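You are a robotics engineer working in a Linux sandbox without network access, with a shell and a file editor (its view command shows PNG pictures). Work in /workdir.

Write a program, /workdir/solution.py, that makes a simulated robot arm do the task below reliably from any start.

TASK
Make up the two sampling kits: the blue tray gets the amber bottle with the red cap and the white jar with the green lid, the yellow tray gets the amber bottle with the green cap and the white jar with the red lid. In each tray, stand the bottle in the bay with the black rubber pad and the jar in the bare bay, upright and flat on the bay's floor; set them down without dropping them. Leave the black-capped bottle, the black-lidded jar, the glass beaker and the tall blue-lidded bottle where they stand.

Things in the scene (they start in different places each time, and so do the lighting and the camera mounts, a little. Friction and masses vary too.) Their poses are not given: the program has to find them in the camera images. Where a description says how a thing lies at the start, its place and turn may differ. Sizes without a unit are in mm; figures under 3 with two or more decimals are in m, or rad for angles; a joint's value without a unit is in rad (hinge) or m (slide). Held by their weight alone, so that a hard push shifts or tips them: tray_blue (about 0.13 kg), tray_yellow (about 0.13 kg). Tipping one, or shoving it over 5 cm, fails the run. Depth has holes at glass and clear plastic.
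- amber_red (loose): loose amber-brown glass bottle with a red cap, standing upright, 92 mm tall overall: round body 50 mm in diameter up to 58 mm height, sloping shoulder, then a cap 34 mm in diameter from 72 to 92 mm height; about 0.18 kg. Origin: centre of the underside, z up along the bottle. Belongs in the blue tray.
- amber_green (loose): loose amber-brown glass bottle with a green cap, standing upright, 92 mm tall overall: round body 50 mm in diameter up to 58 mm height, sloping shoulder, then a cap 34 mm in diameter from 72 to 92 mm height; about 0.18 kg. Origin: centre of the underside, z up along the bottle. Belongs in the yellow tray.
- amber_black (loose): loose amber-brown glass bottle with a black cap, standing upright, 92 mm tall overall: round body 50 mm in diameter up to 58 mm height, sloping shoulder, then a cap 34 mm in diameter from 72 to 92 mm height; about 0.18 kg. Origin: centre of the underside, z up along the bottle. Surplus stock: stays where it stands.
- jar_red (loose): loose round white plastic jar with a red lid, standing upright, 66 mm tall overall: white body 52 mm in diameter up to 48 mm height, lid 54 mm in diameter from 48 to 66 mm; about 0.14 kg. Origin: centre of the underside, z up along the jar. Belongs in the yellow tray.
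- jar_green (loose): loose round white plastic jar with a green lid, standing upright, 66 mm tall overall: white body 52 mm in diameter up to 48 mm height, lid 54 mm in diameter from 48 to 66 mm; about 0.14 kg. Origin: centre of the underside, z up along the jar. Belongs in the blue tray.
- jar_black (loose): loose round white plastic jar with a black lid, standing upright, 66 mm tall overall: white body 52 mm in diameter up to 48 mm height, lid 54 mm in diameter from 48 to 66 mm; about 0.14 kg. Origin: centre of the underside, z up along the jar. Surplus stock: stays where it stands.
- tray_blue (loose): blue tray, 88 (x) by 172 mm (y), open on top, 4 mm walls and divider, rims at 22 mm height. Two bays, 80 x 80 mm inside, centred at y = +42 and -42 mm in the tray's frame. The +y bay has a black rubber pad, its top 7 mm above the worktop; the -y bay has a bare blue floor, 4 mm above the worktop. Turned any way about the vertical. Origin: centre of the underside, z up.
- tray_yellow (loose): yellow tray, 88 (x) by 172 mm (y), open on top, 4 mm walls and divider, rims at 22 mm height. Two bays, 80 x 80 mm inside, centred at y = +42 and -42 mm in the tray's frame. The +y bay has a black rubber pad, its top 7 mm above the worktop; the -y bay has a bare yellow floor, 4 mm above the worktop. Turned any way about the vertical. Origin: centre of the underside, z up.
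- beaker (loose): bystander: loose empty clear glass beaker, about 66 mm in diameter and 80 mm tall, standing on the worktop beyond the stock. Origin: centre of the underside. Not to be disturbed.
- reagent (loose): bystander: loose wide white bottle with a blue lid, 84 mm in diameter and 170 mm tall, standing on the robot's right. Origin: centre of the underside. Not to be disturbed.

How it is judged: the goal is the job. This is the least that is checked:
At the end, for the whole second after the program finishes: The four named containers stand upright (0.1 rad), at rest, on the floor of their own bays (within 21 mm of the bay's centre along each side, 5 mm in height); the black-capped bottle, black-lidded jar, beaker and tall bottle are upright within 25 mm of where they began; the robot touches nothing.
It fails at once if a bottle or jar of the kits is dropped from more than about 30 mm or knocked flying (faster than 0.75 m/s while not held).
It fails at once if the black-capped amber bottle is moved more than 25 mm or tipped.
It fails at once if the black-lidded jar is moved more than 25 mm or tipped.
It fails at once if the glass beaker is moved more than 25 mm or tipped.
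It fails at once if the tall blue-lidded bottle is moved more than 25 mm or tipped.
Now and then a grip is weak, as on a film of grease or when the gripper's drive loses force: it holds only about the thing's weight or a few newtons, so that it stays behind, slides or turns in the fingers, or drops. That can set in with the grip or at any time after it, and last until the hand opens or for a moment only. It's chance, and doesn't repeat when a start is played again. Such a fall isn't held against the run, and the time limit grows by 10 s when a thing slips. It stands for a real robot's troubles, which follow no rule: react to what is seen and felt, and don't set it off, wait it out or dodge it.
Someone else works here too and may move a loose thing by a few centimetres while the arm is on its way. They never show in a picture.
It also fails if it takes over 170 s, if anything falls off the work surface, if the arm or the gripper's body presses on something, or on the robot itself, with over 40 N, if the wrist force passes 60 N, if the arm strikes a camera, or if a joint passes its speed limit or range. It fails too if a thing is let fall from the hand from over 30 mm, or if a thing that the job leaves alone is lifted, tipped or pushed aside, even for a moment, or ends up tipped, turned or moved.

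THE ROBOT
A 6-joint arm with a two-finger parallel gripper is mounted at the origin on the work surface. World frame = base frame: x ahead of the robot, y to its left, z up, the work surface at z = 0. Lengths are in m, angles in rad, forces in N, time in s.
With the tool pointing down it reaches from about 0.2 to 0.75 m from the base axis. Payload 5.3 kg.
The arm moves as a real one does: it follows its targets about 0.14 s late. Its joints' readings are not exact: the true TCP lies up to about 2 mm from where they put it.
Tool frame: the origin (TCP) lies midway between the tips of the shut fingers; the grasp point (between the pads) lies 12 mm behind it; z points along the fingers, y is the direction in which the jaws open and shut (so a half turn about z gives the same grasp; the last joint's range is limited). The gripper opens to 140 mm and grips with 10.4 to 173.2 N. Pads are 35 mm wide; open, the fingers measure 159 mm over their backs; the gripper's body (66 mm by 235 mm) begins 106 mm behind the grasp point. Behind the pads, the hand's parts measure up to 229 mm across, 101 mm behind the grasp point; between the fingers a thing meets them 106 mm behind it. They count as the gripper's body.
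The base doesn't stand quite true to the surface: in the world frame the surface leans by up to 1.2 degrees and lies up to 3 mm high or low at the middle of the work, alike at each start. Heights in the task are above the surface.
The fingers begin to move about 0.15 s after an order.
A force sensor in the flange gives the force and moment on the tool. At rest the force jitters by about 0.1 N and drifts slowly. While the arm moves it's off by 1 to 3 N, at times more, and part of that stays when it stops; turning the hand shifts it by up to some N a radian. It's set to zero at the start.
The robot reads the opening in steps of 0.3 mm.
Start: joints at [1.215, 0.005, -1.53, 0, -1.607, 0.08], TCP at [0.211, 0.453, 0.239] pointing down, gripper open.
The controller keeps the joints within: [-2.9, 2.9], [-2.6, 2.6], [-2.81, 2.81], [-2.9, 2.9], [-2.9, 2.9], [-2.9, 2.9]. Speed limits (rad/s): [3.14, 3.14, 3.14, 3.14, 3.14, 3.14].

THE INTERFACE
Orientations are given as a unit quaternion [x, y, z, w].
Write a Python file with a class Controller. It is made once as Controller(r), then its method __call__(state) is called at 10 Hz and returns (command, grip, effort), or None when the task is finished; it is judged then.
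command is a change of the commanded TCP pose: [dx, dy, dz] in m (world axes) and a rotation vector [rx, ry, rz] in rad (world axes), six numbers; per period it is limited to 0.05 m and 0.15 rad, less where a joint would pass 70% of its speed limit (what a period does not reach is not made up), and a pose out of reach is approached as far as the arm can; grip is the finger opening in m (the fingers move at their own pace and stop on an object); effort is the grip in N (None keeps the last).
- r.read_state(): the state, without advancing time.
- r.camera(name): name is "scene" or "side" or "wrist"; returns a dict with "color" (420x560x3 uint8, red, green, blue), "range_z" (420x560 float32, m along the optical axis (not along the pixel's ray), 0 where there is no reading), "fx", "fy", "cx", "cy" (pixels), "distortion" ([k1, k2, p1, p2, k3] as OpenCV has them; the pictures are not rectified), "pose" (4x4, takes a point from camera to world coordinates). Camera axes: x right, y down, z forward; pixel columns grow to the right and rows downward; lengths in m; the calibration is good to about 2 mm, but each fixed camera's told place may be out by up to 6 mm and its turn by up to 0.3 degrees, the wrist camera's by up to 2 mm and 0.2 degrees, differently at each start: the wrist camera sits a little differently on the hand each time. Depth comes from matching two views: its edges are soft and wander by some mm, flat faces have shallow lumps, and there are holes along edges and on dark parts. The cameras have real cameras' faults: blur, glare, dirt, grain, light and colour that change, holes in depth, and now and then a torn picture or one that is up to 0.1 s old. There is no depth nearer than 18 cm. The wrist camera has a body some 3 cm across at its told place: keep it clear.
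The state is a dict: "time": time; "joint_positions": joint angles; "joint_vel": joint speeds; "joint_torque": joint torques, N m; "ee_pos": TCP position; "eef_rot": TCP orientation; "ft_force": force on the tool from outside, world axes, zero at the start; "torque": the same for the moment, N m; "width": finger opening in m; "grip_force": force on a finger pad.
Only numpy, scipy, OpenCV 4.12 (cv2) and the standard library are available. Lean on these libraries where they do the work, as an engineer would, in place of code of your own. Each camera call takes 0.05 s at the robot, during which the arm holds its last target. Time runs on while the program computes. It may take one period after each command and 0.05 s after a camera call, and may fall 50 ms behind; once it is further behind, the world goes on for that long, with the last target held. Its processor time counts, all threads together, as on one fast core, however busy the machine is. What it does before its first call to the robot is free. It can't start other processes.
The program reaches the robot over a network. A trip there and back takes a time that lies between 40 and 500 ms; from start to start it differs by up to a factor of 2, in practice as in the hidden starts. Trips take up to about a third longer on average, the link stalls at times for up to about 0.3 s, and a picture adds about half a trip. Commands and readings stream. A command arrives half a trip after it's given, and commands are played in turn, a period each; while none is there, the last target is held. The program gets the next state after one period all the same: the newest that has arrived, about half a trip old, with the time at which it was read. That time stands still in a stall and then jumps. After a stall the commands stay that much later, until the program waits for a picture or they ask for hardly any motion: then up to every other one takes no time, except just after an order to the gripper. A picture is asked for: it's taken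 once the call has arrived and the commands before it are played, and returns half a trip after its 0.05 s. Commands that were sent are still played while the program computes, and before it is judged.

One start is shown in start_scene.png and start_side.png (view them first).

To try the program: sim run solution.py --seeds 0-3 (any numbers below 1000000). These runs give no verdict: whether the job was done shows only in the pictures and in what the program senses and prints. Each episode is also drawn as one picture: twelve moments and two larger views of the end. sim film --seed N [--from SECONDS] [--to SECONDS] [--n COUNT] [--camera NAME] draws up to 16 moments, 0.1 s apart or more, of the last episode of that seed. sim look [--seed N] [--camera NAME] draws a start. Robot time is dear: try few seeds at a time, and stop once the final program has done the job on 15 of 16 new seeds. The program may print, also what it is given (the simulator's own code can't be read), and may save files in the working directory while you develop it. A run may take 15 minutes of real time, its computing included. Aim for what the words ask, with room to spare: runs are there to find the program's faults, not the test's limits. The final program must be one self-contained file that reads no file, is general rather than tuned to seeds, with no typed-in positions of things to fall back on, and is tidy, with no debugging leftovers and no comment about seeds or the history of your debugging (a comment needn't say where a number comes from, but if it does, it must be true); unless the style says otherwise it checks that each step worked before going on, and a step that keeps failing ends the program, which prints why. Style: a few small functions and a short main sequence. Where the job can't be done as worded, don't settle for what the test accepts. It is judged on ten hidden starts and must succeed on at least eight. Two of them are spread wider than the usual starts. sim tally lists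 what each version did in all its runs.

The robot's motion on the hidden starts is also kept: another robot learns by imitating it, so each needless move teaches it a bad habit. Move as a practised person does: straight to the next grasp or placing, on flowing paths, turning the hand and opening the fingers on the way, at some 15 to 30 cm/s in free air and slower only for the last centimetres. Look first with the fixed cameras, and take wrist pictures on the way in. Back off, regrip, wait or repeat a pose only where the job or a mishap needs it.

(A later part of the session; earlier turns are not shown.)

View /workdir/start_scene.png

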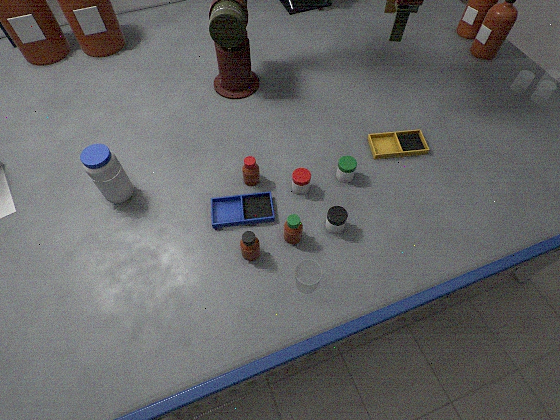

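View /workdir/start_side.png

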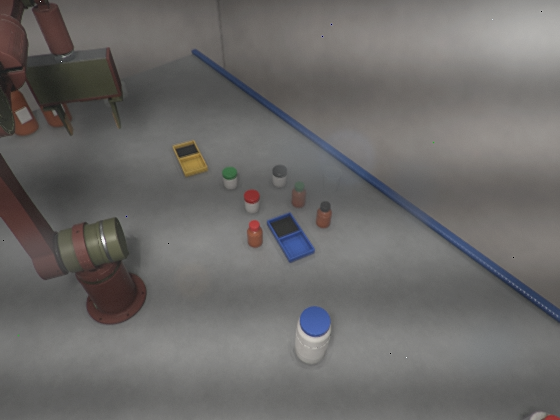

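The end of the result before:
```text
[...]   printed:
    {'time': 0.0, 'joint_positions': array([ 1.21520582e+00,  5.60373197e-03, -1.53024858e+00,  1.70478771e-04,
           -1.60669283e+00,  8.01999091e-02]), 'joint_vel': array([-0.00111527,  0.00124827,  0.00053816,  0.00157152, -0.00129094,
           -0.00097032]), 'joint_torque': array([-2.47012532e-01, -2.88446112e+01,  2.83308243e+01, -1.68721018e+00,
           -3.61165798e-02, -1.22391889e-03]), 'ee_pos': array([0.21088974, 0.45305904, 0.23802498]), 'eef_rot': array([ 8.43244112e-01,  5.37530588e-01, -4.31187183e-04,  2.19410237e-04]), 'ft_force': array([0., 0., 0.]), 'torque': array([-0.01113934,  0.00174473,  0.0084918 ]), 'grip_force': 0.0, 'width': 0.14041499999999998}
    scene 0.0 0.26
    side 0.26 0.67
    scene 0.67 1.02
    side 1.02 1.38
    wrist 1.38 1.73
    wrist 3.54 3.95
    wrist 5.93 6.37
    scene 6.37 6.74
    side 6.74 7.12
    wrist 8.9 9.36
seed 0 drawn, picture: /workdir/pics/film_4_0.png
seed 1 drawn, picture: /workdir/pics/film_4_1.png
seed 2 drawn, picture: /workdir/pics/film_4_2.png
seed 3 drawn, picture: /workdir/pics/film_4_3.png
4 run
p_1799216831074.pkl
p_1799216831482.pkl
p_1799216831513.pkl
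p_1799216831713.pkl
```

```bash
cd /workdir; cat > v.py <<'E'
import pickle,glob,numpy as np,cv2
from scipy.spatial.transform import Rotation as R
np.set_printoptions(precision=4,suppress=True,linewidth=160)
for i,f in enumerate(sorted(glob.glob('data/p_*'))):
    log,pics=pickle.load(open(f,'rb'))
    if i==0:
        for st,c in log: print(round(st['time'],2),st['ee_pos'],round(st['width'],4),st['ft_force'],round(st['grip_force'],1),np.array(c[0])[:3],c[1])
    for k in (0,1,6):
        n,p,st=pics[k]
        print(n,p.keys() if i==0 else '',[round(p[x],1) for x in('fx','fy','cx','cy')],p['distortion']);print(p['pose'])
    T=np.eye(4);T[:3,:3]=R.from_quat(st['eef_rot']).as_matrix();T[:3,3]=st['ee_pos'];print(np.linalg.inv(T)@p['pose'])
    rows=[]
    for ks in((0,1,5),(6,9,7)):
        rows.append(np.hstack([pics[k][1]['color'][...,::-1] for k in ks]))
        def dd(p):
            z=p['range_z'];v,u=np.indices(z.shape)
            K=np.array([[p['fx'],0,p['cx']],[0,p['fy'],p['cy']],[0,0,1]])
            xy=cv2.undistortPoints(np.stack([u,v],-1).reshape(-1,1,2).astype('f4'),K,np.array(p['distortion'])).reshape(420,560,2)
            P=np.dstack([xy*z[...,None],z])@p['pose'][:3,:3].T+p['pose'][:3,3]
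            im=cv2.applyColorMap(np.clip((P[...,2]+.02)/.13*255,0,255).astype('u1'),cv2.COLORMAP_TURBO);im[z==0]=0;return im
        rows.append(np.hstack([dd(pics[k][1]) for k in ks]))
    cv2.imwrite(f'pics/v{i}.png',np.vstack(rows))
E
python3 v.py
```

View /workdir/pics/v0.png

View /workdir/pics/film_4_1.png

```text
0.0 [0.2109 0.4531 0.238 ] 0.1404 [0. 0. 0.] 0.0 [ 0.0003 -0.0005  0.    ] 0.08
1.66 [0.2109 0.4531 0.238 ] 0.1404 [-0.0064 -0.0863  0.0415] 0.0 [ 0.0021 -0.003   0.0002] 0.08
1.76 [0.2109 0.4531 0.238 ] 0.1404 [ 0.279  -0.2816 -0.0617] 0.0 [ 0.005  -0.0073  0.0005] 0.08
1.86 [0.2109 0.4531 0.238 ] 0.1404 [-0.1042 -0.1935 -0.0753] 0.0 [ 0.0086 -0.0124  0.0009] 0.08
1.96 [0.2111 0.453  0.238 ] 0.128 [-0.6298  0.2168 -0.0925] 0.0 [ 0.0122 -0.0177  0.0013] 0.08
2.03 [0.2125 0.4518 0.2382] 0.1076 [-0.3019  1.0419 -0.2735] 0.0 [ 0.0157 -0.0227  0.0016] 0.08
2.14 [0.2173 0.4455 0.2386] 0.0838 [-1.0692  0.7275 -0.108 ] 0.0 [ 0.0185 -0.0268  0.0019] 0.08
2.26 [0.2273 0.4326 0.2397] 0.0804 [-1.0013  0.4698 -0.0222] 0.0 [ 0.0205 -0.0298  0.0022] 0.08
2.35 [0.2383 0.417  0.2411] 0.08 [-0.6032  1.2172 -0.1667] 0.0 [ 0.0216 -0.0313  0.0023] 0.08
2.46 [0.2549 0.3935 0.243 ] 0.08 [-1.6127 -0.4444 -1.2456] 0.0 [ 0.0216 -0.0313  0.0023] 0.08
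2.56 [0.2731 0.3676 0.245 ] 0.08 [-0.2881  0.2075  0.8965] 0.0 [ 0.0205 -0.0298  0.0022] 0.08
2.66 [0.2934 0.3387 0.2472] 0.08 [-2.0967  0.0991 -0.7082] 0.0 [ 0.0185 -0.0268  0.0019] 0.08
2.73 [0.3075 0.3183 0.2488] 0.08 [ 0.9769  0.8262 -1.7269] 0.0 [ 0.0157 -0.0227  0.0016] 0.08
2.85 [0.3344 0.2797 0.2516] 0.08 [-1.5591 -0.0912 -0.4336] 0.0 [ 0.0122 -0.0177  0.0013] 0.08
2.95 [0.3546 0.2496 0.2533] 0.08 [-0.0758 -1.4291  0.6383] 0.0 [ 0.0086 -0.0124  0.0009] 0.08
3.06 [0.3727 0.2187 0.2536] 0.08 [-1.237  -2.3952 -1.1336] 0.0 [ 0.005  -0.0073  0.0005] 0.08
3.15 [0.3866 0.1969 0.2562] 0.08 [ 0.7085 -2.5426  1.2694] 0.0 [ 0.0021 -0.003   0.0002] 0.08
3.24 [0.3983 0.1794 0.258 ] 0.08 [ 0.4436 -3.1272 -0.4331] 0.0 [ 0.0003 -0.0005  0.    ] 0.08
3.36 [0.409  0.1634 0.2593] 0.08 [-0.193  -1.7747  0.2813] 0.0 [ 0.0002 -0.0008 -0.0003] 0.08
3.76 [0.4197 0.1504 0.2605] 0.08 [-1.2157 -1.248   0.379 ] 0.0 [ 0.0009 -0.0046 -0.0018] 0.08
3.87 [0.4199 0.1504 0.2604] 0.08 [-0.9754 -1.2632  0.7745] 0.0 [ 0.002  -0.0102 -0.0041] 0.08
3.99 [0.4201 0.1502 0.2603] 0.08 [-0.794  -0.9776  0.4799] 0.0 [ 0.0032 -0.016  -0.0064] 0.08
4.09 [0.4205 0.149  0.2603] 0.08 [-0.3102 -0.9653  0.6918] 0.0 [ 0.0041 -0.0205 -0.0082] 0.08
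4.18 [0.4215 0.1462 0.2603] 0.08 [-2.7788 -0.0328  0.8527] 0.0 [ 0.0046 -0.023  -0.0092] 0.08
4.28 [0.4219 0.1389 0.2572] 0.08 [-0.6982  0.8777  1.4638] 0.0 [ 0.0046 -0.023  -0.0092] 0.08
4.38 [0.4247 0.1262 0.2502] 0.08 [-1.5236  0.1111  0.1004] 0.0 [ 0.0041 -0.0205 -0.0082] 0.08
4.49 [0.4285 0.1068 0.2421] 0.08 [-2.7003  1.2966  0.6464] 0.0 [ 0.0032 -0.016  -0.0064] 0.08
4.56 [0.4313 0.0928 0.2365] 0.08 [-0.0722  0.0462 -0.2882] 0.0 [ 0.002  -0.0102 -0.0041] 0.08
4.67 [0.4365 0.0667 0.2263] 0.08 [-1.0704 -1.8791  0.8545] 0.0 [ 0.0009 -0.0046 -0.0018] 0.08
4.73 [0.439  0.0539 0.2219] 0.08 [-0.1164 -1.8083  1.2539] 0.0 [ 0.0002 -0.0008 -0.0003] 0.08
4.73 [0.439  0.0539 0.2219] 0.08 [-0.1164 -1.8083  1.2539] 0.0 [0 0 0] 0.08
4.99 [0.4474 0.0115 0.2078] 0.08 [-2.0475 -3.1597 -1.9752] 0.0 [0 0 0] 0.08
5.09 [0.4487 0.0061 0.205 ] 0.08 [-1.4641 -1.9362 -0.9238] 0.0 [0 0 0] 0.08
5.19 [0.4496 0.0026 0.2028] 0.08 [-1.7416 -1.8458 -0.2872] 0.0 [0 0 0] 0.08
5.29 [0.4499 0.0009 0.2015] 0.08 [-2.3106 -1.1356 -0.3309] 0.0 [0 0 0] 0.08
5.37 [0.45   0.0006 0.2011] 0.08 [-2.6994 -1.0176  0.1859] 0.0 [0 0 0] 0.08
5.47 [0.4501 0.0005 0.2008] 0.08 [-2.496  -1.1979  0.383 ] 0.0 [0 0 0] 0.08
5.59 [0.4501 0.0004 0.2006] 0.08 [-2.8473 -0.9699  0.3867] 0.0 [0 0 0] 0.08
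5.68 [0.4501 0.0004 0.2005] 0.08 [-2.6627 -1.3244  0.5514] 0.0 [ 0.     0.    -0.001] 0.0
6.83 [0.4502 0.0003 0.2005] 0.08 [-2.7666 -1.1959  0.876 ] 0.0 [ 0.      0.     -0.0052] 0.0
6.9 [0.4502 0.0003 0.2005] 0.08 [-2.6324 -1.0807  0.7208] 0.0 [ 0.      0.     -0.0103] 0.0
7.03 [0.45   0.0003 0.2004] 0.08 [-2.7694 -0.77    1.1016] 0.0 [ 0.      0.     -0.0135] 0.0
7.12 [0.4504 0.0003 0.1983] 0.0659 [-1.9224 -1.1034  1.1072] 0.0 [ 0.      0.     -0.0135] 0.0
7.22 [0.4504 0.0003 0.1925] 0.0376 [-2.1247 -1.5365  0.5582] 0.0 [ 0.      0.     -0.0103] 0.0
7.32 [0.4503 0.0003 0.1838] 0.011 [-3.3387 -1.787   0.6306] 0.0 [ 0.      0.     -0.0052] 0.0
7.4 [0.4503 0.0003 0.1737] 0.0017 [-2.2669 -1.0941  0.4599] 0.0 [ 0.     0.    -0.001] 0.0
7.5 [0.4501 0.0003 0.1608] 0.0003 [-1.8925 -1.4415 -0.6618] 0.0 [0 0 0] 0.0
7.62 [0.4498 0.0003 0.1489] 0.0003 [-1.9804 -2.3238 -0.1144] 0.0 [0 0 0] 0.0
7.7 [0.4499 0.0003 0.1438] 0.0003 [-1.7506 -1.5857 -1.7092] 0.0 [0 0 0] 0.0
7.83 [0.4501 0.0003 0.141 ] 0.0003 [-2.4371 -1.3246 -0.4801] 0.0 [0 0 0] 0.0
7.92 [0.4502 0.0003 0.1407] 0.0003 [-2.1504 -1.4563 -0.3231] 0.0 [0 0 0] 0.0
8.02 [0.4503 0.0003 0.1406] 0.0003 [-2.1305 -1.6989  0.0102] 0.0 [0 0 0] 0.0
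8.12 [0.4503 0.0003 0.1406] 0.0003 [-2.102  -1.3524  0.0631] 0.0 [0 0 0] 0.0
8.22 [0.4502 0.0003 0.1405] 0.0003 [-2.1204 -1.561   0.0124] 0.0 [0 0 0] 0.0
8.32 [0.4502 0.0003 0.1405] 0.0003 [-2.081  -1.4318 -0.0364] 0.0 [0 0 0] 0.0
8.43 [0.4502 0.0003 0.1405] 0.0003 [-1.9611 -1.5909  0.1389] 0.0 [0 0 0] 0.0
8.52 [0.4502 0.0003 0.1405] 0.0003 [-1.9191 -1.6424 -0.0336] 0.0 [0 0 0] 0.08
8.93 [0.4502 0.0003 0.1405] 0.0003 [-2.0583 -1.6696 -0.1284] 0.0 [0 0 0] 0.08
9.07 [0.4502 0.0003 0.1405] 0.0003 [-1.9872 -1.8248 -0.0583] 0.0 [0 0 0] 0.08
9.16 [0.4502 0.0003 0.1405] 0.0003 [-1.8449 -1.7155 -0.2112] 0.0 [0 0 0] 0.08
9.25 [0.4502 0.0003 0.1405] 0.0086 [-1.9204 -1.7213 -0.1486] 0.0 [0 0 0] 0.08
9.37 [0.4502 0.0003 0.1405] 0.0404 [-2.0836 -1.513  -0.2625] 0.0 [0 0 0] 0.08
9.44 [0.4502 0.0003 0.1405] 0.0624 [-1.9616 -1.7116 -0.1137] 0.0 [0 0 0] 0.08
9.56 [0.4502 0.0003 0.1405] 0.0783 [-2.0187 -1.7744 -0.0807] 0.0 [0 0 0] 0.08
9.62 [0.4502 0.0003 0.1405] 0.0797 [-2.0029 -1.6373 -0.1825] 0.0 [0 0 0] 0.08
9.77 [0.4502 0.0003 0.1405] 0.08 [-1.8177 -1.5472 -0.0672] 0.0 [0 0 0] 0.08
scene dict_keys(['color', 'range_z', 'fx', 'fy', 'cx', 'cy', 'distortion', 'pose']) [362.8, 362.8, 279.5, 209.5] [-0.  0.  0.  0.  0.]
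[[ 0.365   0.7923 -0.489   1.0768]
 [ 0.931  -0.3126  0.1884 -0.2513]
 [-0.0036 -0.524  -0.8517  0.8833]
 [ 0.      0.      0.      1.    ]]
side dict_keys(['color', 'range_z', 'fx', 'fy', 'cx', 'cy', 'distortion', 'pose']) [404.1, 404.1, 279.5, 209.5] [-0.  0.  0.  0.  0.]
[[ 0.7481 -0.4927  0.4446 -0.0165]
 [-0.6636 -0.5526  0.5042 -0.7581]
 [-0.0027 -0.6722 -0.7403  1.0521]
 [ 0.      0.      0.      1.    ]]
wrist dict_keys(['color', 'range_z', 'fx', 'fy', 'cx', 'cy', 'distortion', 'pose']) [403.7, 403.7, 280.6, 214.4] [ 0.0055 -0.0467 -0.0002 -0.0003  0.0321]
[[-0.0652 -0.9567 -0.2837  0.5457]
 [-0.9979  0.0625  0.0187  0.0171]
 [-0.0002  0.2843 -0.9587  0.4085]
 [ 0.      0.      0.      1.    ]]
[[-0.0003 -0.9587 -0.2843  0.0943]
 [ 1.     -0.0003 -0.0001 -0.0229]
 [ 0.     -0.2843  0.9587 -0.208 ]
 [ 0.      0.      0.      1.    ]]
scene  [362.8, 362.8, 279.5, 209.5] [-0.  0.  0.  0.  0.]
[[ 0.3801  0.7866 -0.4866  1.076 ]
 [ 0.925  -0.322   0.2019 -0.2668]
 [ 0.0022 -0.5268 -0.85    0.8845]
 [ 0.      0.      0.      1.    ]]
side  [404.1, 404.1, 279.5, 209.5] [-0.  0.  0.  0.  0.]
[[ 0.7501 -0.4829  0.4517 -0.0331]
 [-0.6613 -0.5473  0.5131 -0.7522]
 [-0.0006 -0.6836 -0.7299  1.0167]
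 [ 0.      0.      0.      1.    ]]
wrist  [403.7, 403.7, 280.6, 214.4] [ 0.0055 -0.0467 -0.0002 -0.0003  0.0321]
[[-0.065  -0.9567 -0.2837  0.5457]
 [-0.9979  0.0623  0.0187  0.0172]
 [-0.0002  0.2843 -0.9587  0.4085]
 [ 0.      0.      0.      1.    ]]
[[-0.0004 -0.9587 -0.2843  0.0943]
 [ 1.     -0.0003 -0.0001 -0.0229]
 [ 0.     -0.2843  0.9587 -0.208 ]
 [ 0.      0.      0.      1.    ]]
scene  [362.8, 362.8, 279.5, 209.5] [-0.  0.  0.  0.  0.]
[[ 0.4227  0.7615 -0.4914  1.0601]
 [ 0.9062 -0.3477  0.2407 -0.2787]
 [ 0.0124 -0.547  -0.837   0.859 ]
 [ 0.      0.      0.      1.    ]]
side  [404.1, 404.1, 279.5, 209.5] [-0.  0.  0.  0.  0.]
[[ 0.7473 -0.5027  0.4345 -0.013 ]
 [-0.6638 -0.5357  0.5219 -0.7619]
 [-0.0296 -0.6785 -0.734   1.0302]
 [ 0.      0.      0.      1.    ]]
wrist  [403.7, 403.7, 280.6, 214.4] [ 0.0055 -0.0467 -0.0002 -0.0003  0.0321]
[[-0.065  -0.9567 -0.2837  0.5457]
 [-0.9979  0.0623  0.0187  0.0172]
 [-0.0002  0.2843 -0.9587  0.4085]
 [ 0.      0.      0.      1.    ]]
[[-0.0004 -0.9587 -0.2843  0.0943]
 [ 1.     -0.0003 -0.0001 -0.0229]
 [ 0.     -0.2843  0.9587 -0.208 ]
 [ 0.      0.      0.      1.    ]]
scene  [362.8, 362.8, 279.5, 209.5] [-0.  0.  0.  0.  0.]
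[[ 0.3788  0.7909 -0.4805  1.0576]
 [ 0.9254 -0.3182  0.2057 -0.2576]
 [ 0.0098 -0.5226 -0.8525  0.8976]
 [ 0.      0.      0.      1.    ]]
side  [404.1, 404.1, 279.5, 209.5] [-0.  0.  0.  0.  0.]
[[ 0.7651 -0.4716  0.4384 -0.0126]
 [-0.6438 -0.5541  0.5277 -0.7761]
 [-0.0059 -0.686  -0.7276  1.0157]
 [ 0.      0.      0.      1.    ]]
wrist  [403.7, 403.7, 280.6, 214.4] [ 0.0055 -0.0467 -0.0002 -0.0003  0.0321]
[[-0.065  -0.9567 -0.2837  0.5457]
 [-0.9979  0.0623  0.0186  0.0172]
 [-0.0002  0.2843 -0.9587  0.4085]
 [ 0.      0.      0.      1.    ]]
[[-0.0004 -0.9587 -0.2843  0.0943]
 [ 1.     -0.0003 -0.0001 -0.0229]
 [ 0.     -0.2843  0.9587 -0.208 ]
 [ 0.      0.      0.      1.    ]]
```

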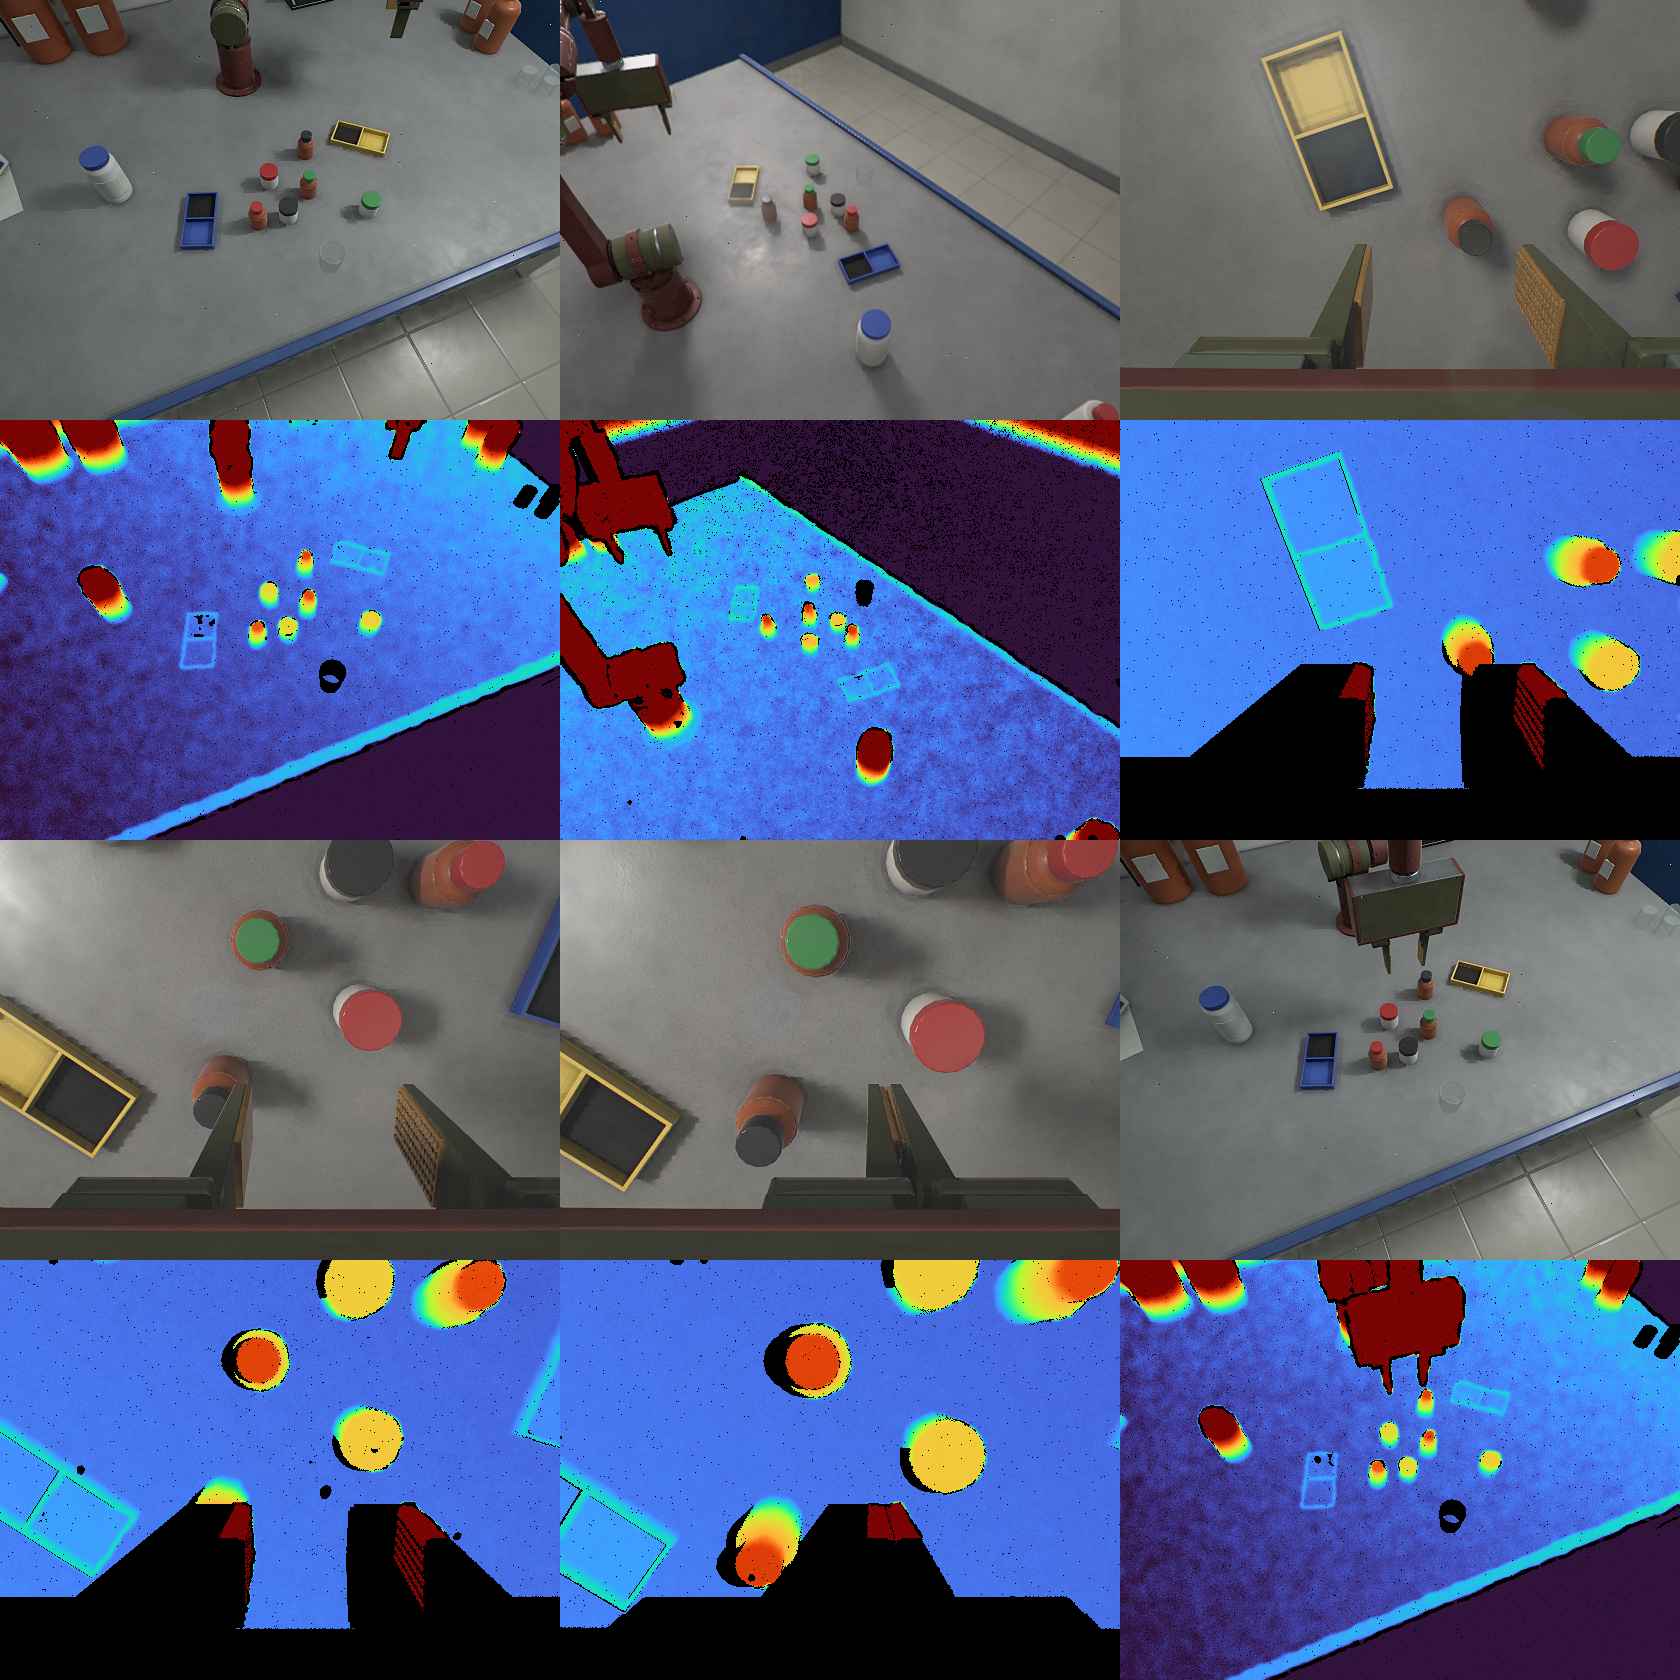

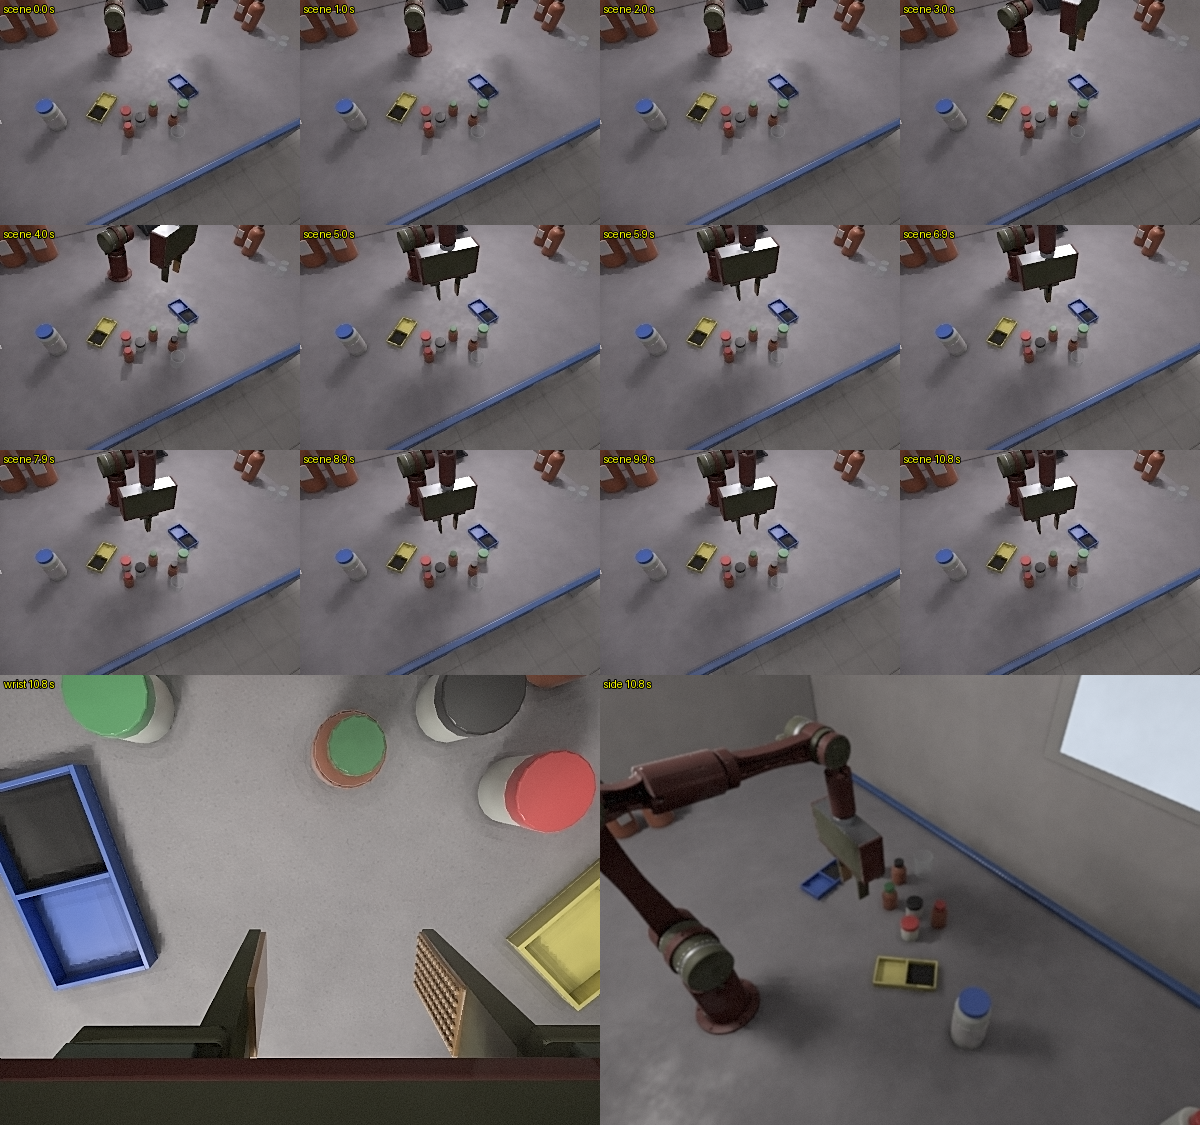

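View /workdir/pics/v1.png

View /workdir/pics/v2.png

View /workdir/pics/v3.png

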